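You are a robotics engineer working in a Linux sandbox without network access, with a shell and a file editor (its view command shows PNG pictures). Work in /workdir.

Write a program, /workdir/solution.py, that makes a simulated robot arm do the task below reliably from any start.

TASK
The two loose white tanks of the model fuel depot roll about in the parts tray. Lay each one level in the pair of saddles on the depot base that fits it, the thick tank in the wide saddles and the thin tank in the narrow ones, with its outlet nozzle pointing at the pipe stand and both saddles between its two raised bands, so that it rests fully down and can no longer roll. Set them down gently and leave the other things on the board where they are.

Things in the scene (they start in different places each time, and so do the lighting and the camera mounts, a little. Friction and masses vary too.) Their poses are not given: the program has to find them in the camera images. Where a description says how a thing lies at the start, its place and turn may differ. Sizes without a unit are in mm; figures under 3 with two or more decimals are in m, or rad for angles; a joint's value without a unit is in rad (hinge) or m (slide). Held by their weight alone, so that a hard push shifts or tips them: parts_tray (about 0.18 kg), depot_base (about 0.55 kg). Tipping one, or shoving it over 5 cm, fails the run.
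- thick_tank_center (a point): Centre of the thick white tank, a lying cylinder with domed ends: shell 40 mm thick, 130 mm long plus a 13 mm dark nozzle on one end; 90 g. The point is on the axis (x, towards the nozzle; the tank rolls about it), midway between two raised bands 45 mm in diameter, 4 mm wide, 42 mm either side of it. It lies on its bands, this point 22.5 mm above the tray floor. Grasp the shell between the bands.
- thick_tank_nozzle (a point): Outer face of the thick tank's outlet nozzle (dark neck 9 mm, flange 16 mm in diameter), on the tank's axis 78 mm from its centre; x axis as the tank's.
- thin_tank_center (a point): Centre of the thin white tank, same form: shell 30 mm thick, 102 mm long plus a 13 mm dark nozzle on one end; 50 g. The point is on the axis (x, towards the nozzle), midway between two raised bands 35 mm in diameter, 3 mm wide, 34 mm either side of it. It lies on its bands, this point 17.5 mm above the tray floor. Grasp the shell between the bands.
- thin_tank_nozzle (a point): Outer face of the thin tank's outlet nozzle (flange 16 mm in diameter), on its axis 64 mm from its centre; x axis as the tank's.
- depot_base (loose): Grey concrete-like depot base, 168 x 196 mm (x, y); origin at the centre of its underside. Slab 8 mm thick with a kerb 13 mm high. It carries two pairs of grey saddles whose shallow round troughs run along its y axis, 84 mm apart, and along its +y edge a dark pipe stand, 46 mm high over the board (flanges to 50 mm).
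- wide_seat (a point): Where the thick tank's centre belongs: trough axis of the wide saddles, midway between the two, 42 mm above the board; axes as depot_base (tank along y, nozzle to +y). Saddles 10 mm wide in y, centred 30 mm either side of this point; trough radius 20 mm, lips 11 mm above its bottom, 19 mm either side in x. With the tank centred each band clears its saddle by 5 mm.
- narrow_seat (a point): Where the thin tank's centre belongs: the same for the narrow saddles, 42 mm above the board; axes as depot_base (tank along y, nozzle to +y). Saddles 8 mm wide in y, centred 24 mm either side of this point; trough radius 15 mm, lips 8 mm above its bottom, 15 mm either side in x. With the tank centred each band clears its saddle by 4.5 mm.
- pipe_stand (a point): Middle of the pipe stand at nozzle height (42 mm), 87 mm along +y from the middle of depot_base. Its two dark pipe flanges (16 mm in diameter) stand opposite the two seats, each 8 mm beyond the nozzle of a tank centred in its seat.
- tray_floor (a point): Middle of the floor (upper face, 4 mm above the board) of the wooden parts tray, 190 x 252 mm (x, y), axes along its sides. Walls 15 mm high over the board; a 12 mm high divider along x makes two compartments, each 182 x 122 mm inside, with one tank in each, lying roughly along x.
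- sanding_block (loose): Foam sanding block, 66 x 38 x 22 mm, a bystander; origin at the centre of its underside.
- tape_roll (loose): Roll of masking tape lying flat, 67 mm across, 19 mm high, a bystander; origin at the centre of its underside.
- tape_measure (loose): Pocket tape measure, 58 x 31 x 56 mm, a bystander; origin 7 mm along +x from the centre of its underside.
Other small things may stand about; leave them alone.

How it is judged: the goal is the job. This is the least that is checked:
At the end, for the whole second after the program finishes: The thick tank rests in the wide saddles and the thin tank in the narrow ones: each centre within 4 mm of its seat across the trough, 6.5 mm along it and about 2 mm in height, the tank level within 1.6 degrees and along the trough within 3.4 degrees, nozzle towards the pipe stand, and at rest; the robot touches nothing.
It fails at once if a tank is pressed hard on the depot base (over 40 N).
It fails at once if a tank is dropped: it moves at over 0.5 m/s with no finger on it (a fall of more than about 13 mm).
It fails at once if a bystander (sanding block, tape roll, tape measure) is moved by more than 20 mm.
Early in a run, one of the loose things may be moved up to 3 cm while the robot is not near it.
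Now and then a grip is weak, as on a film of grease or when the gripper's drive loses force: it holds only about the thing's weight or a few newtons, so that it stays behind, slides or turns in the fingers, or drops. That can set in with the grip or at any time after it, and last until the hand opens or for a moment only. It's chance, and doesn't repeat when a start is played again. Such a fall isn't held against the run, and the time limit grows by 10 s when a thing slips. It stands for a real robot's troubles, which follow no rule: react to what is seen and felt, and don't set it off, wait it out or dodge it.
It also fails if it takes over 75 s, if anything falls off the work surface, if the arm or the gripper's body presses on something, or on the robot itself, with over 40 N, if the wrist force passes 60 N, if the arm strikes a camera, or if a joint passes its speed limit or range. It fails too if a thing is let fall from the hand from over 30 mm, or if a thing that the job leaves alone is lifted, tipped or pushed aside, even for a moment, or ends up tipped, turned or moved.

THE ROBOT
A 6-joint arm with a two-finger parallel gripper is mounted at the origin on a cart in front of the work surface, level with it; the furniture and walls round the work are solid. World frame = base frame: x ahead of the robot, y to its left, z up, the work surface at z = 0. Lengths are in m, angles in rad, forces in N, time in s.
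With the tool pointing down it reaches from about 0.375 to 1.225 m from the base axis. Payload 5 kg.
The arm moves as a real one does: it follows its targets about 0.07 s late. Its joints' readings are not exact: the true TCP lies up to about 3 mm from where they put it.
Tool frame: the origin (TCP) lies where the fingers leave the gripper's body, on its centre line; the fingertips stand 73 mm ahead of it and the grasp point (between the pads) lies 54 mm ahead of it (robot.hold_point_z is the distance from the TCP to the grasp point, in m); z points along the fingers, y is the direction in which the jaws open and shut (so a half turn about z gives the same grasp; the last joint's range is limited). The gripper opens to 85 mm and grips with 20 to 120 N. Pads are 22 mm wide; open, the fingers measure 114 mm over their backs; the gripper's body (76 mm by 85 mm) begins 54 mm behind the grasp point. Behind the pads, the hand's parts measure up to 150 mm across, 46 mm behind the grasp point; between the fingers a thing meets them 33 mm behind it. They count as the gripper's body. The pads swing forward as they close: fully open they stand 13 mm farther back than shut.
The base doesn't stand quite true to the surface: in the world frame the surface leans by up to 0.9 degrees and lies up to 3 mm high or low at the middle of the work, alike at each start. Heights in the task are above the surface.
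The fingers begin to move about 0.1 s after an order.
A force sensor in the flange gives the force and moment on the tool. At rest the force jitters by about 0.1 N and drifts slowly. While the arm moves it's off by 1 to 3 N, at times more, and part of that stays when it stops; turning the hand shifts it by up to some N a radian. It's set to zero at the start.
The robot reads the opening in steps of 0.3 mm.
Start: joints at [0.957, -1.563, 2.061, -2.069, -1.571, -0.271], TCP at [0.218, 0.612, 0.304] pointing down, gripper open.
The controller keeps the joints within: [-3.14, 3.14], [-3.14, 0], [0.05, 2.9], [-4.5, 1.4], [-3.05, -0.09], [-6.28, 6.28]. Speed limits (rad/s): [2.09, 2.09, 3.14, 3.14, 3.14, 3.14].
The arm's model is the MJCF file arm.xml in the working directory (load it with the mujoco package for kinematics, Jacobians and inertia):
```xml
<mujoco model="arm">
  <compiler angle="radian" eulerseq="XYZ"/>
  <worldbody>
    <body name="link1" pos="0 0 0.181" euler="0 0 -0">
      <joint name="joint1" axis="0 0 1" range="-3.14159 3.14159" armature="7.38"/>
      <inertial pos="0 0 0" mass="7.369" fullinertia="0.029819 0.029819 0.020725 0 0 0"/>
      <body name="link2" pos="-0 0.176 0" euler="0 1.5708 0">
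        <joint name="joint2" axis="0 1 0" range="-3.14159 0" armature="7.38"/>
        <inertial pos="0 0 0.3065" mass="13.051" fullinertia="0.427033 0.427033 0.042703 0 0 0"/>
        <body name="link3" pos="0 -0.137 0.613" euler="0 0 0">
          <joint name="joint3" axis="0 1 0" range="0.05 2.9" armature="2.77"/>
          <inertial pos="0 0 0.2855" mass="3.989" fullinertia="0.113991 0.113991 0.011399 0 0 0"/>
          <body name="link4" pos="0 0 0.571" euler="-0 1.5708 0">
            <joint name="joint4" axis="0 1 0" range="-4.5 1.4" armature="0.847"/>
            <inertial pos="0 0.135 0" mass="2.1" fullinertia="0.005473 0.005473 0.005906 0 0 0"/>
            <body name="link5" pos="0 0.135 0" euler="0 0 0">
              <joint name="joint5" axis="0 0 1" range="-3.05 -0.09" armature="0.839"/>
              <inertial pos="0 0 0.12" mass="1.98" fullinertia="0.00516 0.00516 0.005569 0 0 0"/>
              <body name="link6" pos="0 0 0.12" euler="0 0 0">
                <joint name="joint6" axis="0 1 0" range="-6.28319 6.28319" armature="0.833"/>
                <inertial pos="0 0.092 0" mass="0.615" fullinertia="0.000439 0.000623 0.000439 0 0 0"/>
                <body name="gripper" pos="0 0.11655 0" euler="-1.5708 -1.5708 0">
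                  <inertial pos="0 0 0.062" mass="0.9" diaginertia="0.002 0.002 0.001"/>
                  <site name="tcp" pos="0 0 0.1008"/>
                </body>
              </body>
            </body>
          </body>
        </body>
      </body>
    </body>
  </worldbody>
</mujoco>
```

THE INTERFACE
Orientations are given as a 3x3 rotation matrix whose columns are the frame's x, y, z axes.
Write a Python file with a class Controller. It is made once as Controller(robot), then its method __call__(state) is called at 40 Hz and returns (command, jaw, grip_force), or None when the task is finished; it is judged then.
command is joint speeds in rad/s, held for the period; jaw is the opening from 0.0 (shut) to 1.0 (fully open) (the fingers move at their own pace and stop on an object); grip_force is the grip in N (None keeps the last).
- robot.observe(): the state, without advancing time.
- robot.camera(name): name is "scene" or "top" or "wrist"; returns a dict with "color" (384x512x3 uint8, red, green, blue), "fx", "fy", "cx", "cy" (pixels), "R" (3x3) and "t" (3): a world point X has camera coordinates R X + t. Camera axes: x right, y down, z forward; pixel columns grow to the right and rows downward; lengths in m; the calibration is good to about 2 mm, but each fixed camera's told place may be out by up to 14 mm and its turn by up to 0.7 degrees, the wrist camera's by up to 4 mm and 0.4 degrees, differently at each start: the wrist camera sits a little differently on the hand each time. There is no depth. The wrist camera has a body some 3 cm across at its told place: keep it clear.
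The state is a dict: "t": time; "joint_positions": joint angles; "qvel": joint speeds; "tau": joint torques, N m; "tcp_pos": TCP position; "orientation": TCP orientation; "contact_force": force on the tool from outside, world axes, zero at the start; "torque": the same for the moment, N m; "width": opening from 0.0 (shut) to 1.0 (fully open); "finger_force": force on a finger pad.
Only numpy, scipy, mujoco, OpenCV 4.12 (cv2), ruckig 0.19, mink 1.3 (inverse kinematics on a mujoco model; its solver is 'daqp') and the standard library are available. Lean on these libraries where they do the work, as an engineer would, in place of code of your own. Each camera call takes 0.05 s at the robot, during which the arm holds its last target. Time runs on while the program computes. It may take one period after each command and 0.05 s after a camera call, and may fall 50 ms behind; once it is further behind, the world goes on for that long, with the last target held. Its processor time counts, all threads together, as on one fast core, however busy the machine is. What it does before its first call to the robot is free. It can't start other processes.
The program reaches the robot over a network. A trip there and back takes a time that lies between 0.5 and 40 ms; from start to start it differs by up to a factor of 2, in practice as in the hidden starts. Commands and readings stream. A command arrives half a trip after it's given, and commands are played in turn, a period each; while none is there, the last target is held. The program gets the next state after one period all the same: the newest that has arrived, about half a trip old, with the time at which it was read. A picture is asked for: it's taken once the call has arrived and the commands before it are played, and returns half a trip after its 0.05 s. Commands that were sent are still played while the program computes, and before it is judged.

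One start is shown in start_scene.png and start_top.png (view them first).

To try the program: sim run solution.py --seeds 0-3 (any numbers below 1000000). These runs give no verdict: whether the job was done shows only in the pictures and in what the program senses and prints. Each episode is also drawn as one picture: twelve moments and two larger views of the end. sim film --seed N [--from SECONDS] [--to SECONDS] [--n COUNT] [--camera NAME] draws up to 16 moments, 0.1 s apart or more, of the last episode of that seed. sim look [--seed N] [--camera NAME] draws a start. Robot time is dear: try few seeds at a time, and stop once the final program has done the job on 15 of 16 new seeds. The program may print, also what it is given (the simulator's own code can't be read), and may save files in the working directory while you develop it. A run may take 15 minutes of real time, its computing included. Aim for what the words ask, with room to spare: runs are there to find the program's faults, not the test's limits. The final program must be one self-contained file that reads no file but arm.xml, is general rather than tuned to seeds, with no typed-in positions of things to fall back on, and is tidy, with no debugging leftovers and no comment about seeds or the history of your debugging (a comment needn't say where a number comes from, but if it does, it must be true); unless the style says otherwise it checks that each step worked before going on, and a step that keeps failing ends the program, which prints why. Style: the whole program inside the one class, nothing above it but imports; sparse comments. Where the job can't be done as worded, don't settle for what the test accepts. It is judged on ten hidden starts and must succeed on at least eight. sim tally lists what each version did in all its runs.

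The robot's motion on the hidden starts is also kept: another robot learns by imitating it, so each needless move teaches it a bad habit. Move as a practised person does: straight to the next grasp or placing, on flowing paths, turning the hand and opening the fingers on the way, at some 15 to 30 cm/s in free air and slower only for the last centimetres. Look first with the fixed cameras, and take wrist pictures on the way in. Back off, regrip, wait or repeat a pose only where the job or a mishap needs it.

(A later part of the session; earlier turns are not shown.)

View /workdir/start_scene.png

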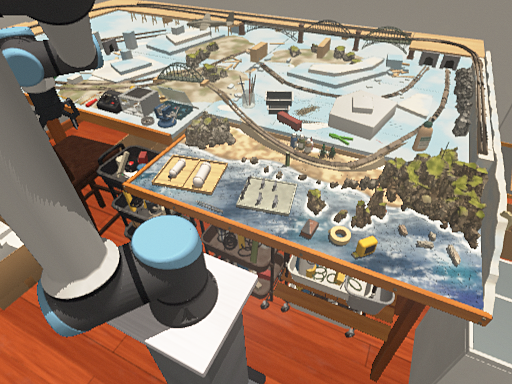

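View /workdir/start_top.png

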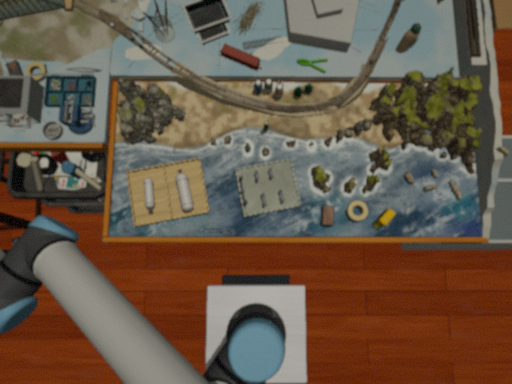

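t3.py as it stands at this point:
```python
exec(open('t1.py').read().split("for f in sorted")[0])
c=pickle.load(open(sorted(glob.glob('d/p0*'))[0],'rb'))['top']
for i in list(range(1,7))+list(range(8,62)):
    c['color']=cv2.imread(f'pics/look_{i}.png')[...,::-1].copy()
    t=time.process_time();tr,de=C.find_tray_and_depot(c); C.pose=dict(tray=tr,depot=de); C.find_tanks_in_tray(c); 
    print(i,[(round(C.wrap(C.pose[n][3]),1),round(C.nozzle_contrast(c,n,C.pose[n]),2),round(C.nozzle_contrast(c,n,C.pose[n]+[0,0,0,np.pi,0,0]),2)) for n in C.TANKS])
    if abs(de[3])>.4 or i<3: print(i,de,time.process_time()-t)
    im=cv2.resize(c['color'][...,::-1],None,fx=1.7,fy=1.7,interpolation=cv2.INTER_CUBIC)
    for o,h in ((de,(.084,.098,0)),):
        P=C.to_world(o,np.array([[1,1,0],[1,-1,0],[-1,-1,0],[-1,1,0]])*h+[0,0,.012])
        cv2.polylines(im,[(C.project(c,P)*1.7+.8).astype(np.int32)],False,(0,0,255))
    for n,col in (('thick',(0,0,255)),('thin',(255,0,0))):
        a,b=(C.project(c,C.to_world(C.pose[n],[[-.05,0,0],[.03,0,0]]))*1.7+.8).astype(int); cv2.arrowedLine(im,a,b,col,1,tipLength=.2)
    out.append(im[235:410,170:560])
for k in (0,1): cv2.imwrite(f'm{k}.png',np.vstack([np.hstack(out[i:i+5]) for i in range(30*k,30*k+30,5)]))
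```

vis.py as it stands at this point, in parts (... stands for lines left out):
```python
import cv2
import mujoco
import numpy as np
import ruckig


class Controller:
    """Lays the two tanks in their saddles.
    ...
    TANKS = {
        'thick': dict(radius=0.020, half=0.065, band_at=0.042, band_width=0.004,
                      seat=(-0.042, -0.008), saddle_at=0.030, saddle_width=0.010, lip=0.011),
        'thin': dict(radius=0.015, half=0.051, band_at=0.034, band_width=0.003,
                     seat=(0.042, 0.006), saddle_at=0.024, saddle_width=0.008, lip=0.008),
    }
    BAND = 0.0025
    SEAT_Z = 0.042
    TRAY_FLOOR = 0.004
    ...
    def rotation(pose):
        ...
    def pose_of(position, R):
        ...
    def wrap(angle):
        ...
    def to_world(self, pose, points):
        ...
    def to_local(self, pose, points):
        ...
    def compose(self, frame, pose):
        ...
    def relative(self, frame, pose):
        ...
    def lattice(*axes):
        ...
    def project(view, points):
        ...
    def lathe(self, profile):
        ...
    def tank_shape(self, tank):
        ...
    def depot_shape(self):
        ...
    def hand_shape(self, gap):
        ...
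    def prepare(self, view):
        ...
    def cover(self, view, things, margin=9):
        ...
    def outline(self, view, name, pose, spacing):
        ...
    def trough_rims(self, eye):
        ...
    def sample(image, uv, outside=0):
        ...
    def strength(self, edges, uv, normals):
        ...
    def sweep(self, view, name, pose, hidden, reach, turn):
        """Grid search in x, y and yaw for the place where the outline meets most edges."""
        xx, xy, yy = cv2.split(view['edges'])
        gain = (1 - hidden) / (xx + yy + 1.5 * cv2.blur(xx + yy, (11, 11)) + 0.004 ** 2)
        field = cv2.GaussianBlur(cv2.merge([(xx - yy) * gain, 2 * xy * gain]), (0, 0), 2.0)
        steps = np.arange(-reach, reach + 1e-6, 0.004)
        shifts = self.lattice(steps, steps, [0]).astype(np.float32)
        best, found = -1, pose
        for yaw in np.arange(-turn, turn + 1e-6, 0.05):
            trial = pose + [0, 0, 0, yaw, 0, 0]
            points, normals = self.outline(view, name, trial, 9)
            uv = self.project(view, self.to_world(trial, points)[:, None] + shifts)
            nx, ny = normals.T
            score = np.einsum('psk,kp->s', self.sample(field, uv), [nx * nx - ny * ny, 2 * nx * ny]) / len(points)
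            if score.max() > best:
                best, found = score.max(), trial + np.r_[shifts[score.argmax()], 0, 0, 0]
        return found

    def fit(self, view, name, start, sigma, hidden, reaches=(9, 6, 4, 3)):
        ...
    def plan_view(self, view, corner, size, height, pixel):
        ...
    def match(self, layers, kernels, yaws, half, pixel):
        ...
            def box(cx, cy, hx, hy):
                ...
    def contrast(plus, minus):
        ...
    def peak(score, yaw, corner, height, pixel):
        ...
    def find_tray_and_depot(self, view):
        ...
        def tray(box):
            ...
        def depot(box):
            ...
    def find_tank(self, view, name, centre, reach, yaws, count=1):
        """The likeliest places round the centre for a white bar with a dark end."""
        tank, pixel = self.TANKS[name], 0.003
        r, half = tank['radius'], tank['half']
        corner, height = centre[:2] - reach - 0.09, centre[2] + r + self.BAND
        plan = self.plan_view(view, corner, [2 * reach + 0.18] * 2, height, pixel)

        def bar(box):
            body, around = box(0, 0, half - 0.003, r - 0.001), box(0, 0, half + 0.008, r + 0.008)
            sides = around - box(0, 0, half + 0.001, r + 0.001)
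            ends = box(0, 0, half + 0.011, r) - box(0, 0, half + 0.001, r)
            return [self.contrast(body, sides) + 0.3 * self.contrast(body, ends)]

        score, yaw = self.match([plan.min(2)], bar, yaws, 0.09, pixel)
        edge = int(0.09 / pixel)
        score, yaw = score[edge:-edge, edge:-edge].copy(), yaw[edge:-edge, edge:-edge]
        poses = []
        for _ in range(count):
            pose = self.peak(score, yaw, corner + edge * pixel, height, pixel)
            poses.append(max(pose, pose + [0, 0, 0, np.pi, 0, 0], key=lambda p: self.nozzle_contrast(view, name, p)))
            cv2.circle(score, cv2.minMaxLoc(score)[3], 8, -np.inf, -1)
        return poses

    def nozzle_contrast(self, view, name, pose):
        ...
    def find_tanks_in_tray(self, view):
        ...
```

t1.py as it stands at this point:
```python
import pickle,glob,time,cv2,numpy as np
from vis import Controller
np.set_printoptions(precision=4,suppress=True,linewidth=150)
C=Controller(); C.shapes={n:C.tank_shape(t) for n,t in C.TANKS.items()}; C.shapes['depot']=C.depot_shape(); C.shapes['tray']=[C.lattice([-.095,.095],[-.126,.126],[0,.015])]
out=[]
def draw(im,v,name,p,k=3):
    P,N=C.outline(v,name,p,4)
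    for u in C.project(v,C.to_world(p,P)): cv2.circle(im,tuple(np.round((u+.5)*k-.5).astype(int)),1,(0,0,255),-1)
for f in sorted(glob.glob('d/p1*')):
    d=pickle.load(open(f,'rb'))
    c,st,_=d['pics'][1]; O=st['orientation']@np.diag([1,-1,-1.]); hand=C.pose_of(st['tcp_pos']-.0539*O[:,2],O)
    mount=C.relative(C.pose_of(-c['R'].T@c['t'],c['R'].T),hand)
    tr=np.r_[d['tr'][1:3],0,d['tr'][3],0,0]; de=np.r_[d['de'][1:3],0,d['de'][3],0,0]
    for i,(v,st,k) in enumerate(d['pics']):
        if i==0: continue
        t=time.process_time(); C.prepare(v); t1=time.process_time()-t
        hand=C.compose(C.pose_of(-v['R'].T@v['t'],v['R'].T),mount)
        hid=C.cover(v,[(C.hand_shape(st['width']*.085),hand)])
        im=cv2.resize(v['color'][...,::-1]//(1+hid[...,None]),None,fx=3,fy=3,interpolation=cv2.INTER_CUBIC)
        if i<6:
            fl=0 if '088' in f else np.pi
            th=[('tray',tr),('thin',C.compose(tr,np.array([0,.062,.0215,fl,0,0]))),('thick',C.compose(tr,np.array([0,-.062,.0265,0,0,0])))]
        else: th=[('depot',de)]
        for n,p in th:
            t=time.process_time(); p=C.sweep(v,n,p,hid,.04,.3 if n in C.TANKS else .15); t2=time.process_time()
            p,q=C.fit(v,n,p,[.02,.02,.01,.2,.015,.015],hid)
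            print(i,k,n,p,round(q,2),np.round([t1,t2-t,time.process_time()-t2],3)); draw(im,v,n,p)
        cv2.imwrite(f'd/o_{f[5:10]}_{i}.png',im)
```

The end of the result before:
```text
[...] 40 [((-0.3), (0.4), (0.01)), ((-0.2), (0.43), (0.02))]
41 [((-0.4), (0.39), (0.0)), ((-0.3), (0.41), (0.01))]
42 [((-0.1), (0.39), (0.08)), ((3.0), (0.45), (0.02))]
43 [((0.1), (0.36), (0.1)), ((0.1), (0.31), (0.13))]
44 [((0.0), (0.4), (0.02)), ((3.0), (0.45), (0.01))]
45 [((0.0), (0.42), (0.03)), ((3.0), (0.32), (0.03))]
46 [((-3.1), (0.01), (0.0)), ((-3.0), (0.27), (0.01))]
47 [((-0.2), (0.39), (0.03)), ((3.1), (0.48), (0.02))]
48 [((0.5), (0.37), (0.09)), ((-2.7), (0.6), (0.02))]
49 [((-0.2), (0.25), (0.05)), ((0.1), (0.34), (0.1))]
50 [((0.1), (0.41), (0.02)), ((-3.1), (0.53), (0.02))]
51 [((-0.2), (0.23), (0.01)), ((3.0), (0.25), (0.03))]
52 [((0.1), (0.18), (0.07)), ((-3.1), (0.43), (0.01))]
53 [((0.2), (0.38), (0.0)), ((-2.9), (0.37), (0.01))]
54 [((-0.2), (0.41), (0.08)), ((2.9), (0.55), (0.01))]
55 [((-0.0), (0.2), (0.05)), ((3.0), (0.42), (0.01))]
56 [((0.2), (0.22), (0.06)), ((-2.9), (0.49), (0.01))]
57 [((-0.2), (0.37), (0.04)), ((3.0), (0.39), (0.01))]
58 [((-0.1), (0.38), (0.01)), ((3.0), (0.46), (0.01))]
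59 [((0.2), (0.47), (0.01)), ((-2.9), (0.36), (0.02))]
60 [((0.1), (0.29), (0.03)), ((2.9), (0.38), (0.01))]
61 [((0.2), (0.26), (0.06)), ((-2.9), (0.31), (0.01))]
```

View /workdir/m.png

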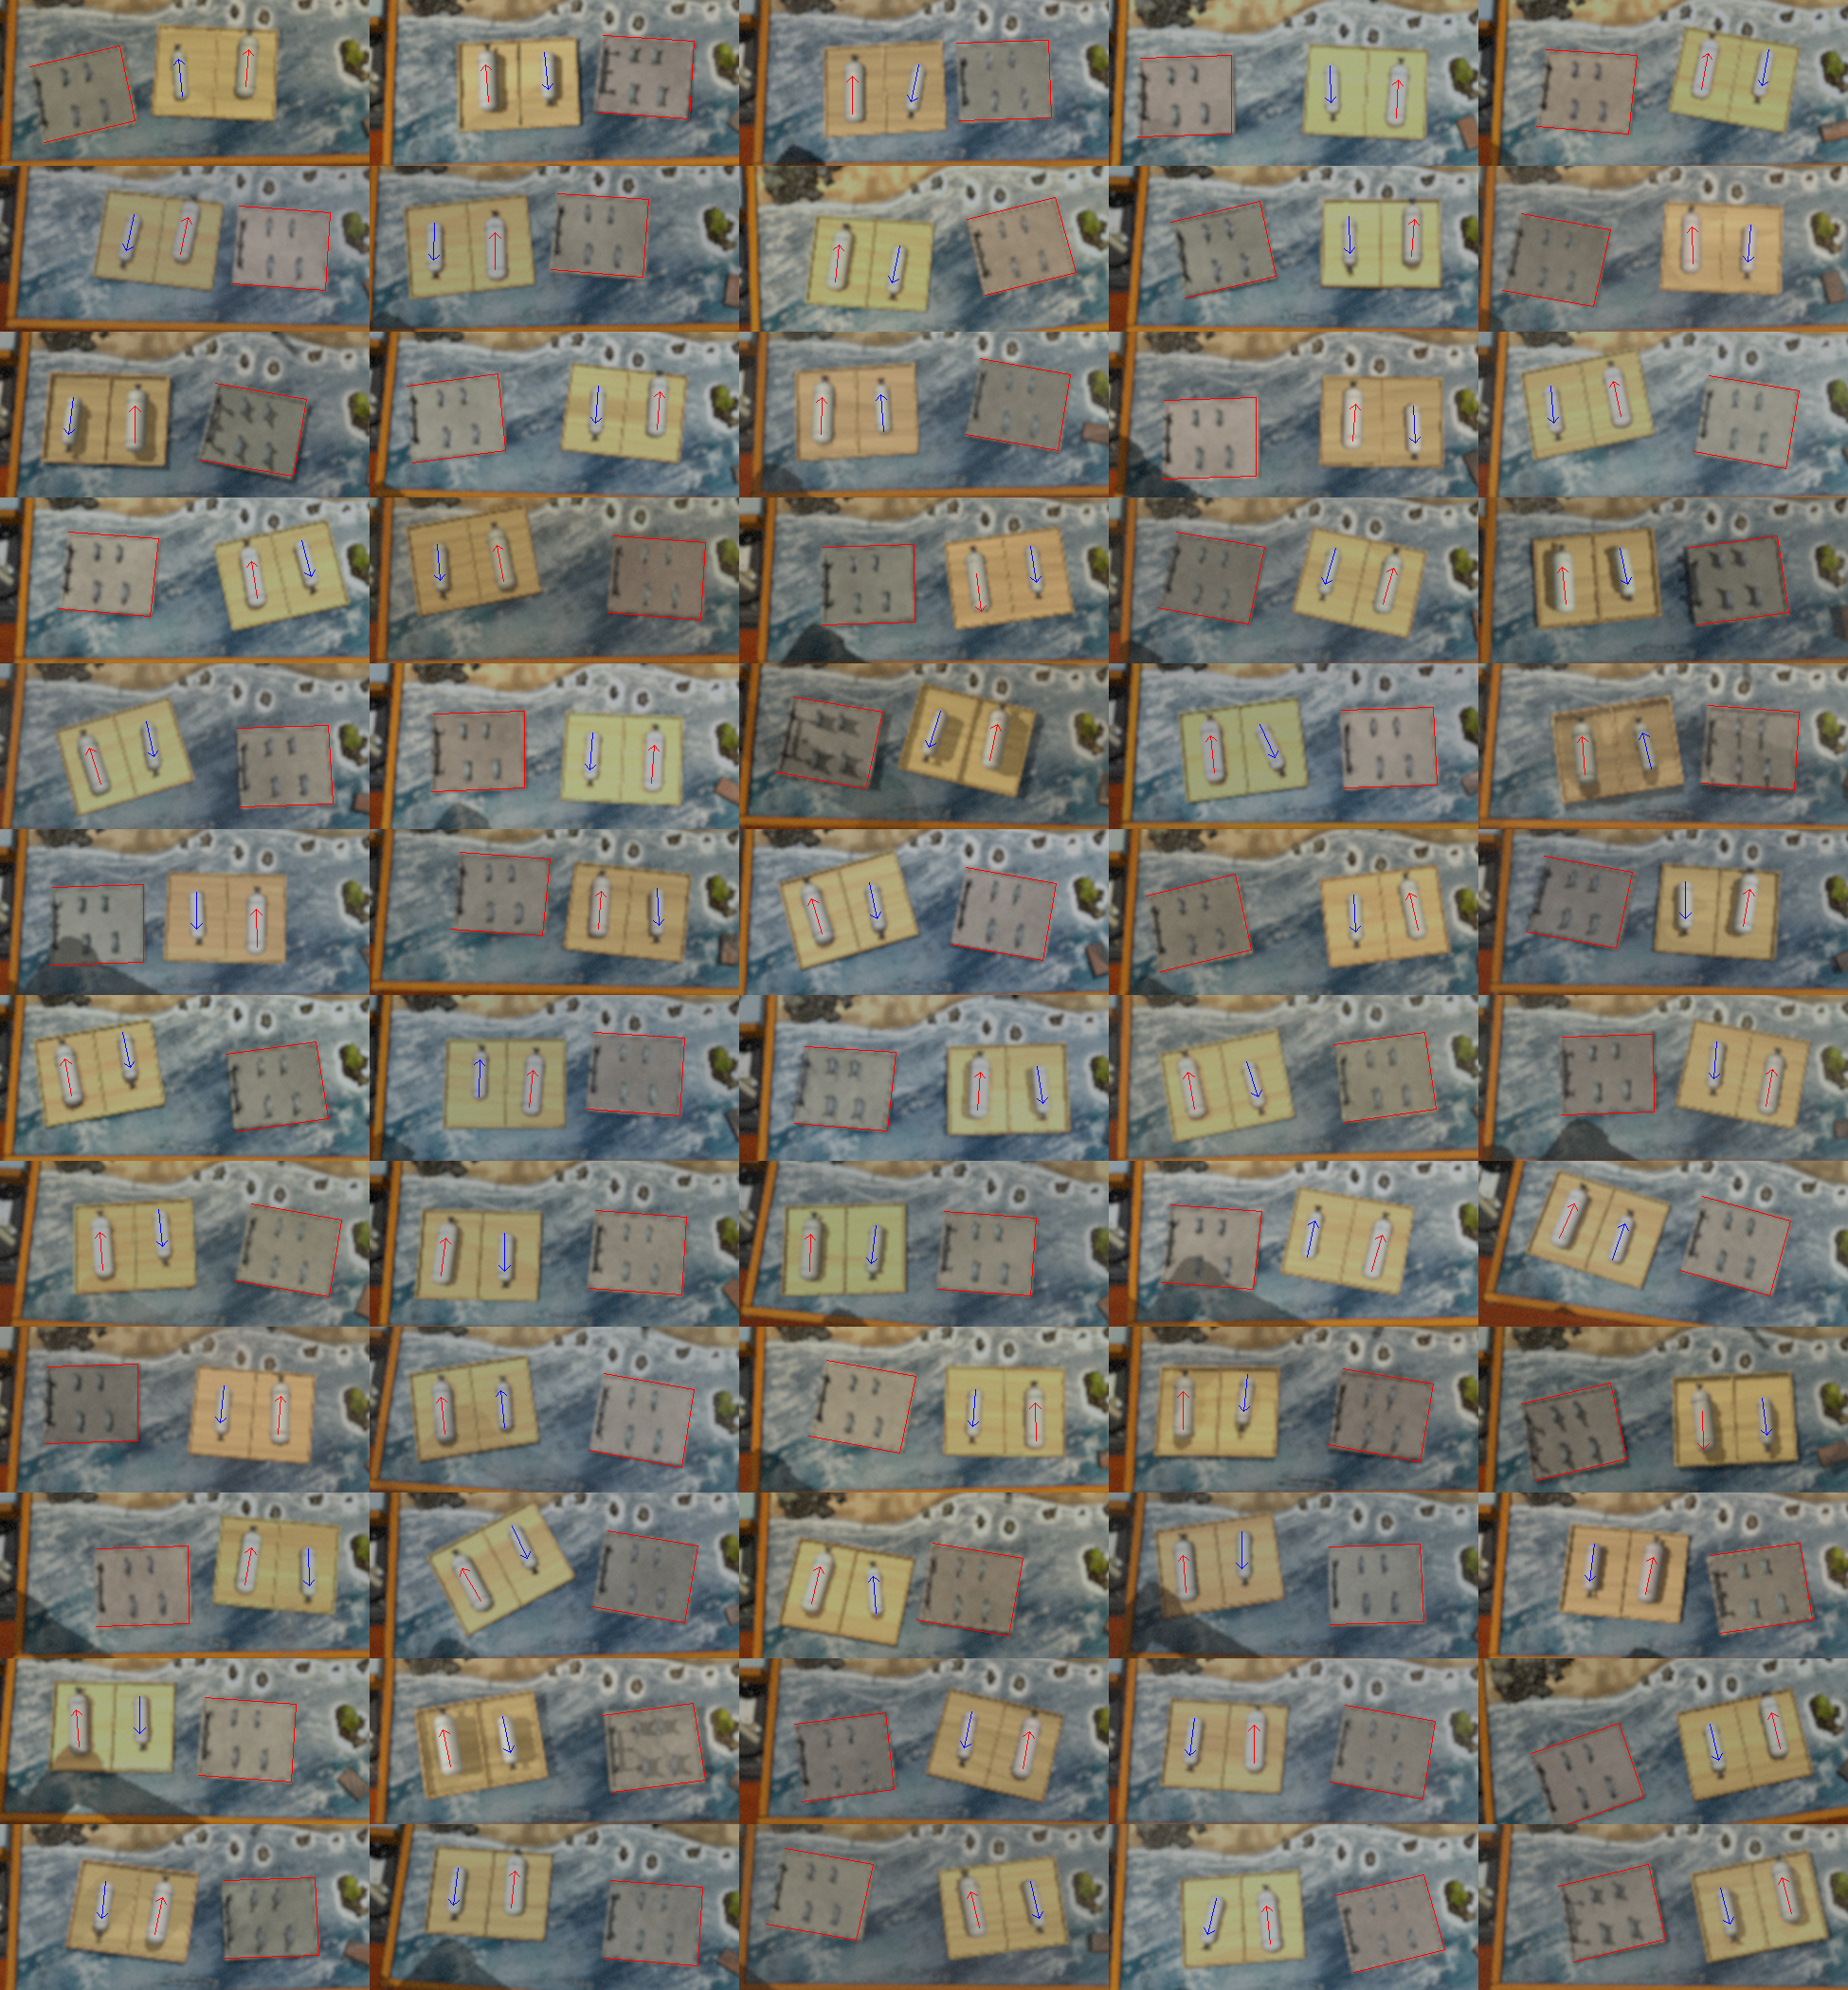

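```bash
cd /workdir; python - <<'E'
s=open('vis.py').read()
s=s.replace("self.match([plan.min(2)], bar","self.match([2 * plan.min(2) - plan.max(2)], bar")
open('vis.py','w').write(s)
E
python t3.py | sed 's/np.float[0-9]*//g' | python -c "
import sys
for l in sys.stdin:
    i,r=l.split(' ',1)
    try: r=eval(r)
    except: print(l); continue
    if min(a[1]-a[2] for a in r)<.17: print(l,end='')"
python - <<'E'
s=open('/workdir/vis.py').read()
s=s.replace("import cv2\n","import time\n\nimport cv2\n",1)
s=s.replace("    #CONST\n",'''    DT = 0.025
    STROKE = 0.085
    GRIP = 30.0
    JOINT_SPEED = 0.8 * np.array([2.09, 2.09, 3.14, 3.14, 3.14, 3.14])
    LOOK_HEIGHT = 0.14
    CARRY_CLEARANCE = 0.085
    GOOD_FIT = 0.6
    ATTEMPTS = 5
    TIME_LIMIT = 72.0

    class Mishap(Exception):
        """A step did not work and may be tried again."""

    def __init__(self, robot):
        self.model = mujoco.MjModel.from_xml_path('arm.xml')
        self.data = mujoco.MjData(self.model)
        self.shapes = {name: self.tank_shape(tank) for name, tank in self.TANKS.items()}
        self.shapes['depot'] = self.depot_shape()
        self.shapes['tray'] = [self.lattice([-0.095, 0.095], [-0.126, 0.126], [0, 0.015])]
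        self.robot = robot
        self.state = robot.observe()
        self.q = np.array(self.state['joint_positions'])
        hand = self.hand()
        self.plane = self.mover(hand[[0, 1, 3]], [0.25, 0.25, 1.8], [0.7, 0.7, 4.5], [5, 5, 30])
        self.lift = self.mover(hand[[2, 4]], [0.2, 0.8], [0.9, 3], [8, 20])
        self.gap = self.STROKE
        self.forces = []
        self.pose = {}
        self.seated = set()
        self.lost = set()
        self.held = None
        self.in_hand = None
        self.mount = None
        self.top_tray = None
        self.job = self.run()

    def __call__(self, state):
        self.state, self.period_start = state, time.process_time()
        self.forces.append(state['contact_force'][2])
        if state['t'] > self.TIME_LIMIT:
            print('Stopped: out of time.')
            return None
        if next(self.job, 'done') == 'done':
            return None
        return self.joint_speeds(), min(self.gap / self.STROKE, 1.0), self.GRIP

    # ---- the job

    def run(self):
        yield from self.survey()
        order = sorted(self.TANKS, key=lambda name: np.linalg.norm(self.pose[name][:2] - self.hand()[:2]))
        attempts = dict.fromkeys(order, 0)
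        while len(self.seated) < len(order):
            name = self.held or next(n for n in order if n not in self.seated)
            attempts[name] += 1
            try:
                if name in self.lost:
                    yield from self.search(name)
                if not self.held:
                    yield from self.pick(name)
                yield from self.place(name)
                yield from self.check_seated(name)
            except self.Mishap as mishap:
                print(f"{self.state['t']:.1f} s, {name} tank: {mishap}")
                self.halt()
            if attempts[name] >= self.ATTEMPTS and name not in self.seated:
                print(f'Stopped: the {name} tank is not seated after {self.ATTEMPTS} attempts.')
                return
        yield from self.wait(self.still)
        print('Both tanks are seated.')

    def survey(self):
        """Rough places from the top camera, and the wrist camera's told place on the hand."""
        self.mount = self.relative(self.camera_pose(self.robot.camera('wrist')), self.hand())
        top = self.robot.camera('top')
        self.pose['tray'], self.pose['depot'] = self.find_tray_and_depot(top)
        self.top_tray = self.pose['tray']
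        self.find_tanks_in_tray(top)
        yield

    def pick(self, name):
        r = self.TANKS[name]['radius']
        grasp, gap = self.plan_grasp(name)
        yield from self.set_off(grasp, self.LOOK_HEIGHT, self.pose[name][2] + 0.035)
        self.gap = self.STROKE if self.top_tray is not None else gap
        yield from self.wait(lambda: self.near(0.06, 0.35))

        # Look on the way down until two pictures agree; the first one takes in the tray too.
        for look in range(10):
            before = self.pose[name]
            view = self.picture()
            self.rise_to(max(before[2] + 0.055, 0.085), 0.12)
            if look == 0:
                yield from self.locate_tray(view)
            yield from self.locate_tank(view, name)
            grasp, self.gap = self.plan_grasp(name)
            self.aim(grasp)
            if look and np.linalg.norm(self.pose[name][:2] - before[:2]) < 0.003:
                break
            yield from self.wait(lambda: self.near(0.008, 0.06))
        else:
            raise self.Mishap('it keeps rolling')

        yield from self.wait(lambda: self.near(0.004, 0.04) and abs(self.opening() - self.gap) < 0.012)
        self.rise_to(grasp[2], 0.12)
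        if (yield from self.descend(lambda: self.hand()[2] < grasp[2] + 0.003, 8)):
            if self.hand()[2] > grasp[2] + 0.007:
                raise self.Mishap('a finger met something on the way down')
        self.gap = 0.0
        yield from self.wait(lambda: self.state['finger_force'] > 0.4 * self.GRIP and self.opening() < 2 * r + 0.003, 1.2)
        if abs(self.opening() - 2 * r) > 0.004:
            self.gap = gap
            yield from self.wait(lambda: self.opening() > gap - 0.004, 1.0)
            raise self.Mishap('the fingers did not close on the shell')
        self.held, self.in_hand = name, self.relative(self.hand(), self.pose[name])
        self.in_hand[[1, 3, 5]] = 0

    def place(self, name):
        yield from self.set_off(self.placing(name), self.carry_height(), self.hand()[2] + 0.035)
        yield from self.locate_held(self.picture())
        self.aim(self.placing(name))
        self.rise_to(self.carry_height(), 0.2)
        yield from self.wait(lambda: self.near(0.05, 0.3))

        for look in range(6):
            before = self.placing(name)
            view = self.picture()
            yield from self.locate_held(view)
            yield from self.locate_depot(view)
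            goal = self.placing(name)
            self.aim(goal)
            if look and np.linalg.norm(goal[:3] - before[:3]) < 0.004:
                break
            yield from self.wait(lambda: self.near(0.02, 0.12))
            self.rise_to(goal[2] + 0.022, 0.1)
            yield from self.wait(lambda: self.near(0.003, 0.03) and self.hand()[2] < goal[2] + 0.05)
        else:
            raise self.Mishap('it keeps shifting in the fingers')

        self.rise_to(goal[2] + 0.004, 0.08)
        touched = yield from self.descend(lambda: self.hand()[2] < goal[2] + 0.0055, 7)
        if not touched:
            self.rise_to(goal[2] - 0.006, 0.01)
            touched = yield from self.descend(self.still, 2.0)
        if self.hand()[2] > goal[2] + 0.007:
            raise self.Mishap('it met something above the saddles')
        self.pose[name] = self.compose(self.hand(), self.in_hand)
        self.held, self.gap = None, 2 * self.TANKS[name]['radius'] + 0.022
        yield from self.wait(lambda: self.opening() > self.gap - 0.012, 1.5)

    def check_seated(self, name):
        """Looks back on the way up at the tanks laid so far."""
        height = self.hand()[2]
        last = self.seated | {name} == set(self.TANKS)
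        self.rise_to(height + 0.07 if last else self.LOOK_HEIGHT, 0.18)
        yield from self.wait(lambda: self.hand()[2] > height + 0.01)
        view = self.picture()
        self.seated.add(name)
        yield from self.locate_depot(view)
        for laid in sorted(self.seated):
            self.seated.remove(laid)
            yield from self.locate_tank(view, laid)
            error = self.relative(self.seat(laid), self.pose[laid])
            if (np.abs(error[:5]) > [0.0042, 0.003, 0.004, 0.05, 0.05]).any():
                raise self.Mishap(f'the {laid} tank is off its seat by {np.round(error[:3] * 1000, 1)} mm')
            self.seated.add(laid)

    def search(self, name):
        """Finds a tank that is not where it was expected: from above that place, then where the top camera suggests."""
        yaws = np.radians(np.arange(0, 180, 7.5))
        self.gap = self.STROKE
        spots = [(self.pose[name], 0.16), (self.pose[name], 0.3)]
        for i in range(5):
            if i == len(spots):
                middle = (self.pose['tray'] + self.pose['depot']) / 2
                hints = self.find_tank(self.robot.camera('top'), name, middle, 0.45, yaws, 12)
                spots += [(p, 0.2) for p in hints if 0.33 < np.hypot(*p[:2]) and abs(p[0] - middle[0]) < 0.3]
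            if i == len(spots):
                break
            spot, height = spots[i]
            yield from self.set_off(np.r_[spot[:3], self.plane.current_position[2], 0, 0], height, 0.09)
            yield from self.wait(self.still)
            view = self.picture()
            hidden = self.cover(view, [view['hand_shape']])
            best, found = self.GOOD_FIT, None
            centre = np.r_[spot[:2], self.pose['tray'][2] + 0.008]
            for guess in self.find_tank(view, name, centre, height, yaws, 4):
                eye = self.camera_pose(view)[:3]
                for raised in (0, 0.07):
                    start = guess + np.r_[raised * (eye - guess[:3]), 0, 0, 0]
                    pose, support = yield from self.locate(view, name, start, [0.02, 0.02, 0.02, 0.2, 0.2, 1e-4],
                                                           hidden, 0.012, 0.1, (0, -0.25, 0.25))
                    if support > best and self.nozzle_contrast(view, name, pose) > 0.05:
                        best, found = support, pose
            if found is not None:
                self.pose[name] = found
                self.lost.discard(name)
                return
        raise self.Mishap('it cannot be found')

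    # ---- where the hand should go

    def seat(self, name):
        return self.compose(self.pose['depot'], np.array([*self.TANKS[name]['seat'], self.SEAT_Z, np.pi / 2, 0, 0]))

    def placing(self, name):
        """The hand's pose that lays the tank, as it now sits in the fingers, in its seat."""
        seat = self.seat(name)
        hand = self.pose_of(np.zeros(3), self.rotation(seat) @ self.rotation(self.in_hand).T)
        hand[4:] = np.clip(hand[4], -0.6, 0.6), 0
        hand[:3] = seat[:3] - self.to_world(hand, self.in_hand[:3])
        return hand

    def carry_height(self):
        lowest = self.to_world(self.in_hand, np.concatenate(self.shapes[self.held]))[:, 2].min()
        return self.pose['depot'][2] + self.CARRY_CLEARANCE - lowest

    def obstacles(self, name):
        """Points on the tops of the things that a finger could land on."""
        def rim(hx, hy, z):
            side = np.linspace(-1, 1, 60)
            return np.r_[self.lattice(hx * side, [-hy, hy], [z]), self.lattice([-hx, hx], hy * side, [z])]

        tray = np.r_[rim(0.093, 0.124, 0.015), rim(0.093, 0.001, 0.012)]
        depot = [rim(0.082, 0.096, 0.013), rim(0.048, 0.007, 0.05) + [0, 0.085, 0]]
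        for t in self.TANKS.values():
            top = rim(t['radius'] + 0.002, t['saddle_width'] / 2, self.SEAT_Z - t['radius'] + t['lip'])
            depot += [top + [t['seat'][0], t['seat'][1] + y, 0] for y in (-t['saddle_at'], t['saddle_at'])]
        other, t = next(item for item in self.TANKS.items() if item[0] != name)
        tank = self.lathe([(x, t['radius']) for x in np.linspace(-t['half'], t['half'] + 0.013, 20)])
        return np.r_[self.to_world(self.pose['tray'], tray), self.to_world(self.pose['depot'], np.concatenate(depot)),
                     self.to_world(self.pose[other], tank)]

    def plan_grasp(self, name):
        """The grasp nearest the tank's middle whose fingers clear the things round it, and its opening."""
        r = self.TANKS[name]['radius']
        axis = self.pose[name] * [1, 1, 1, 1, abs(self.pose[name][4]) > 0.04, 0]
        x, y, z = self.to_local(axis, self.obstacles(name)).T
        options = []
        for along, extra, play in self.lattice([0, -0.006, 0.006, -0.014, 0.014], [0, 0.003, 0.006], [0.014, 0.009, 0.005]):
            above = 0.0225 - r + extra
            under = (abs(x - along) < 0.014) & (abs(y) > r - 0.002) & (abs(y) < r + play + 0.014)
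            clash = max(0, z[under].max(initial=-1) + 0.003 - (above - 0.018))
            options.append((5 * clash + 0.5 * abs(along) + extra - 0.4 * play, along, above, play))
        _, along, above, play = min(options)
        return np.r_[self.to_world(axis, [along, 0, above]), axis[3:]], 2 * (r + play)

    # ---- motion

    def mover(self, position, speed, acceleration, jerk):
        mover = ruckig.InputParameter(len(position))
        mover.current_position = mover.target_position = list(position)
        mover.max_velocity, mover.max_acceleration, mover.max_jerk = speed, acceleration, jerk
        mover.synchronization = ruckig.Synchronization.Phase
        return mover

    def trajectory(self, mover):
        path = ruckig.Trajectory(mover.degrees_of_freedom)
        ruckig.Ruckig(mover.degrees_of_freedom).calculate(mover, path)
        return path

    def joint_speeds(self):
        """Advances the hand's set point by one period and solves for the joints."""
        for mover in (self.plane, self.lift):
            mover.current_position, mover.current_velocity, mover.current_acceleration = \\
                self.trajectory(mover).at_time(self.DT)
        (x, y, yaw), (z, pitch) = self.plane.current_position, self.lift.current_position
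        tool = self.rotation([x, y, z, yaw, pitch, 0]) * [1, -1, -1]
        tcp = [x, y, z] - self.robot.hold_point_z * tool[:, 2]
        jacobian = np.zeros((6, 6))
        self.data.qpos[:] = self.q
        for _ in range(3):
            mujoco.mj_kinematics(self.model, self.data)
            mujoco.mj_comPos(self.model, self.data)
            mujoco.mj_jacSite(self.model, self.data, jacobian[:3], jacobian[3:], 0)
            turn = cv2.Rodrigues(tool @ self.data.site_xmat[0].reshape(3, 3).T)[0].ravel()
            self.data.qpos[:] += np.linalg.solve(jacobian, np.r_[tcp - self.data.site_xpos[0], turn])
        low, high = self.model.jnt_range.T
        speeds = (np.clip(self.data.qpos, low + 0.03, high - 0.03) - self.q) / self.DT
        speeds /= max(1.0, np.max(np.abs(speeds) / self.JOINT_SPEED))
        self.q = self.q + speeds * self.DT
        return speeds

    def hand(self):
        tool = np.array(self.state['orientation'])
        return self.pose_of(self.state['tcp_pos'] + self.robot.hold_point_z * tool[:, 2], tool * [1, -1, -1])

    def opening(self):
        return self.state['width'] * self.STROKE

    def aim(self, pose):
        """Sets the goal for everything but height."""
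        yaw = self.plane.current_position[2]
        yaw += self.wrap(pose[3] - yaw)
        self.plane.target_position = [pose[0], pose[1], yaw if abs(yaw) < 4.8 else self.wrap(yaw)]
        self.lift.target_position = [self.lift.target_position[0], pose[4]]

    def rise_to(self, height, speed):
        self.lift.target_position = [height, self.lift.target_position[1]]
        self.lift.max_velocity = [speed, self.lift.max_velocity[1]]

    def halt(self):
        position, velocity = np.array(self.plane.current_position), np.array(self.plane.current_velocity)
        self.plane.target_position = list(position + 0.25 * velocity)

    def near(self, distance, angle):
        rest = np.subtract(self.plane.target_position, self.plane.current_position)
        tilt = self.lift.target_position[1] - self.lift.current_position[1]
        return np.hypot(*rest[:2]) < distance and max(abs(rest[2]), abs(tilt)) < angle

    def still(self):
        return self.near(1e-4, 1e-3) and abs(self.hand()[2] - self.lift.target_position[0]) < 5e-4

    def set_off(self, goal, height, clear):
        """Makes for that height over the goal, moving sideways only once the hand is above `clear`."""
        self.rise_to(height, 0.2)
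        yield from self.wait(lambda: self.lift.current_position[0] > min(clear, height - 0.005))
        self.aim(goal)
        drop = self.lift.current_position[0] - height
        if drop > 0.01:
            self.rise_to(height, min(0.2, drop / max(self.trajectory(self.plane).duration - 0.6, 0.1)))

    def descend(self, arrived, limit):
        """Waits for the arrival, but stops where the hand is and returns True if it is pushed up by `limit` newtons."""
        def pushed():
            return self.forces[-1] - np.median(self.forces[-12:-2]) > limit

        yield from self.wait(lambda: pushed() or arrived())
        if not pushed():
            return False
        self.lift.current_velocity = self.lift.current_acceleration = [0, 0]
        self.rise_to(self.hand()[2], 0.05)
        return True

    def tick(self):
        yield
        if self.held and self.opening() < 2 * self.TANKS[self.held]['radius'] - 0.006:
            name, self.held = self.held, None
            self.pose[name] = self.compose(self.hand(), self.in_hand)
            self.lost.add(name)
            raise self.Mishap('it slipped from the fingers')

    def wait(self, condition, timeout=8.0):
        end = self.state['t'] + timeout
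        while not condition() and self.state['t'] < end:
            yield from self.tick()

    def breathe(self):
        """Lets a command out if this period's computing time is used up."""
        if time.process_time() - self.period_start > 0.012:
            yield from self.tick()

    # ---- finding things with the wrist camera

    def camera_pose(self, view):
        return self.pose_of(-view['R'].T @ view['t'], view['R'].T)

    def picture(self):
        view = self.robot.camera('wrist')
        self.period_start = time.process_time()
        view['hand'] = self.compose(self.camera_pose(view), self.mount)
        view['hand_shape'] = self.hand_shape(self.opening()), view['hand']
        return self.prepare(view)

    def locate(self, view, name, guess, sigma, hidden, reach, turn, pitches=(0,)):
        """Fits from the guess, and searches round it unless that fit is clear. Returns the pose and its support."""
        best = self.fit(view, name, guess, sigma, hidden)
        if best[1] > 0.85:
            return best
        for pitch in pitches:
            for start in (yield from self.sweep(view, name, guess + [0, 0, 0, 0, pitch, 0], hidden, reach, turn)):
                yield from self.breathe()
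                best = max(best, self.fit(view, name, start, sigma, hidden), key=lambda result: result[1])
            if best[1] > 0.75:
                break
        return best

    def locate_tray(self, view):
        """The first sight of the tray also shows how far the top camera is out."""
        hidden = self.cover(view, [view['hand_shape']] + [(self.shapes[n], self.pose[n]) for n in self.TANKS], 4)
        pose, support = yield from self.locate(view, 'tray', self.pose['tray'], [0.02, 0.02, 0.003, 0.2, 0.005, 0.005],
                                               hidden, 0.052, 0.15)
        if support > 0.8:
            shift = np.r_[pose[:3] - self.pose['tray'][:3], 0, 0, 0]
            if self.top_tray is not None:
                for name in ('depot', *self.TANKS):
                    self.pose[name] = self.pose[name] + shift
            self.pose['tray'] = pose
        self.top_tray = None

    def locate_tank(self, view, name):
        hidden = self.cover(view, [view['hand_shape']])
        sigma = [0.02, 0.02, 0.005, 0.2, 0.03, 1e-4]
        pose, support = yield from self.locate(view, name, self.pose[name], sigma, hidden, 0.044, 0.3)
        if support < self.GOOD_FIT or self.nozzle_contrast(view, name, pose) < 0.05:
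            self.lost.add(name)
            raise self.Mishap(f'the {name} tank is not where it was expected')
        self.pose[name] = pose

    def locate_held(self, view):
        hidden = self.cover(view, [view['hand_shape']])
        guess = self.compose(view['hand'], self.in_hand)
        pose, support = yield from self.locate(view, self.held, guess, [0.01, 0.01, 0.01, 0.03, 0.05, 1e-4], hidden,
                                               0.028, 0, (0, -0.15, 0.15, -0.3, 0.3, -0.5, 0.5))
        if support < 0.5:
            raise self.Mishap('it cannot be made out in the fingers')
        self.in_hand = self.relative(view['hand'], pose) * [1, 1, 1, 1, 1, 0]

    def locate_depot(self, view):
        things = [view['hand_shape']] + [(self.shapes[name], self.pose[name]) for name in self.seated]
        if self.held:
            things.append((self.shapes[self.held], self.compose(view['hand'], self.in_hand)))
        sigma = [0.02, 0.02, 0.004, 0.2, 0.004, 0.004]
        pose, support = yield from self.locate(view, 'depot', self.pose['depot'], sigma, self.cover(view, things, 5),
                                               0.048, 0.2)
        if support < self.GOOD_FIT:
            raise self.Mishap('the depot cannot be made out')
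        self.pose['depot'] = pose
''')
a=s.index("        best, found = -1, pose\n"); b=s.index("    def fit(")
s=s[:a]+'''        trials, scores = [], []
        for yaw in np.arange(-turn, turn + 1e-6, 0.05):
            yield from self.breathe()
            trial = pose + [0, 0, 0, yaw, 0, 0]
            points, normals = self.outline(view, name, trial, 9)
            uv = self.project(view, self.to_world(trial, points)[:, None] + shifts)
            nx, ny = normals.T
            scores.append(np.einsum('psk,kp->s', self.sample(field, uv), [nx * nx - ny * ny, 2 * nx * ny]) / len(points))
            trials.append(trial)
        score, turned, found = np.max(scores, 0), np.argmax(scores, 0), []
        for _ in range(3):
            i = score.argmax()
            found.append(trials[turned[i]] + np.r_[shifts[i], 0, 0, 0])
            score[np.linalg.norm(shifts - shifts[i], axis=1) < 0.005] = -1
        return found

'''+s[b:]
s=s.replace("for the place where the outline meets","for the three places where the outline meets")
s=s.replace("""        self.lost = set()
""","""        self.lost = set()
        self.period_start = 0.0
""")
# pipe outline: long sides only matter; keep as is
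open('/workdir/solution.py','w').write(s)
E
cat > mkdbg.py <<'E'
import sys
s=open('solution.py').read()
s+='''

import pickle
_B=Controller
class Controller(_B):
    def __init__(s,r):
        s.L=[]; s.V=[]; s.F=[]; np.set_printoptions(precision=4,suppress=True,linewidth=160); super().__init__(r)
    def __call__(s,st):
        try: o=super().__call__(st)
        except Exception:
            import traceback; traceback.print_exc(file=__import__('sys').stdout); o=None
        s.L.append((st['t'],*s.hand(),s.lift.current_position[0],*st['contact_force'],s.opening(),st['finger_force'],s.gap))
        if o is None:
            pickle.dump(dict(L=np.array(s.L),V=[{k:x for k,x in v.items() if k!='edges'} for v in s.V],F=s.F,mount=s.mount),open('d/r_%d.pkl'%(s.key,),'wb')); print('key',s.key)
        return o
    def find_tanks_in_tray(s,v):
        super().find_tanks_in_tray(v); s.key=int(abs(v['t']).sum()*1e7)%100000
    def picture(s):
        v=super().picture(); v['i']=len(s.V); v['time']=s.state['t']; s.V.append(v); return v
    def locate(s,v,name,guess,sigma,hidden,*a):
        p,q=yield from super().locate(v,name,guess,sigma,hidden,*a)
        s.F.append((v['i'],name,guess,sigma,hidden,a,p,q))
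        x=s.relative(v['hand'],p) if name==s.held else (s.relative(s.seat(name),p) if name in s.TANKS and np.linalg.norm(p[:3]-s.seat(name)[:3])<.02 else p)
        print(f"{v['time']:.2f}-{s.state['t']:.2f} v{v['i']} z{v['hand'][2]:.3f} {name}{'*' if name==s.held else ''} q={q:.2f}",np.round(x*1000,1), 'noz %.2f'%s.nozzle_contrast(v,name,p) if name in s.TANKS else '')
        return p,q
    def descend(s,a,l):
        r=yield from super().descend(a,l)
        if r or l<4: print(f"{s.state['t']:.2f} descend touched={r} lim={l}", round(1000*(s.hand()[2]-s.placing(s.held)[2]),1) if s.held else '')
        return r
'''
if len(sys.argv)>1: s+=open(sys.argv[1]).read()
open('dbg.py','w').write(s)
E
python mkdbg.py; sim run dbg.py --seeds 1
```

```text
1 [0.47   0.372  0.     0.2094 0.     0.    ] 0.514056139

2 [ 0.494  -0.04    0.     -0.1047  0.      0.    ] 0.4944251099999999

21 [((0.1), (0.08), (0.02)), ((-2.9), (0.29), (0.0))]
55 [((-0.0), (0.2), (0.05)), ((3.0), (0.43), (0.01))]
56 [((0.2), (0.21), (0.07)), ((-2.9), (0.47), (0.01))]
seed 1: ran (9.12 s, 0.56 s of it while the program computed)
  peaks (forces smoothed over 0.04 s; joint_speed as a share of its limit): {'wrist_N': 4.16, 'joint_speed': 0.46}
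  printed:
    2.56-2.68 v0 z0.141 tray q=0.99 [484.2  74.2  -0.2 -52.7   0.   -0.4] 
    2.56-2.68 v0 z0.141 thin q=1.00 [476.1 147.2  21.9  90.8   0.9  -0. ] noz 0.61
    2.93-2.93 v1 z0.124 thin q=1.00 [475.6 147.   21.3  88.5  10.1  -0. ] noz 0.57
    4.47-4.47 v2 z0.053 thin* q=0.97 [-0.6  2.9 -6.5  3.4 31.1 -0. ] noz 0.68
    5.59-5.59 v3 z0.110 thin* q=0.96 [-0.6  2.9 -6.1  4.1 35.7  0. ] noz 0.22
    5.59-5.77 v3 z0.110 depot q=0.54 [462.4 332.7  -1.  208.8   0.9  -0.5] 
    5.8 s, thin tank: the depot cannot be made out
    5.77-5.77 v4 z0.110 thin* q=0.96 [-0.5  2.8 -6.2  6.7 36.3  0.1] noz 0.33
    5.77-5.77 v5 z0.110 thin* q=0.96 [-0.5  2.8 -6.3  5.  34.5 -0.1] noz 0.34
    5.77-5.99 v5 z0.110 depot q=0.62 [463.  332.1  -0.9 208.    0.4  -0.6] 
    6.49-6.49 v6 z0.097 thin* q=0.95 [ -0.4   2.8 -10.5   4.5  43.2  -0. ] noz 0.36
    6.49-6.67 v6 z0.097 depot q=0.58 [463.2 331.5  -1.  207.8   0.5  -0.7] 
    6.7 s, thin tank: the depot cannot be made out
    7.19-7.19 v7 z0.104 thin* q=0.96 [ -0.3   2.7 -10.2   5.8  44.    0. ] noz 0.35
    7.19-7.19 v8 z0.110 thin* q=0.96 [ -0.4   2.8 -10.6   5.   43.7  -0. ] noz 0.36
    7.19-7.40 v8 z0.110 depot q=0.58 [463.2 331.3  -1.1 206.5   0.4   0.3] 
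    7.4 s, thin tank: the depot cannot be made out
    7.40-7.40 v9 z0.112 thin* q=0.96 [ -0.4   2.8 -10.6   4.8  45.6  -0. ] noz 0.36
    7.40-7.40 v10 z0.113 thin* q=0.96 [ -0.4   2.8 -10.4   3.9  45.   -0. ] noz 0.36
    7.40-7.62 v10 z0.113 depot q=0.58 [463.3 331.5  -1.  207.6   0.4  -0.6] 
    7.6 s, thin tank: the depot cannot be made out
    7.62-7.62 v11 z0.114 thin* q=0.96 [ -0.4   2.8 -10.5   4.8  45.4   0. ] noz 0.35
    7.62-7.62 v12 z0.114 thin* q=0.95 [ -0.4   2.8 -10.7   4.5  44.7  -0. ] noz 0.35
    7.62-7.83 v12 z0.114 depot q=0.60 [463.4 331.6  -1.  207.4   0.6  -0.7] 
    7.8 s, thin tank: the depot cannot be made out
    Stopped: the thin tank is not seated after 5 attempts.
    key 1641
seed 1 drawn, picture: /workdir/pics/film_5_1.png
1 run
```

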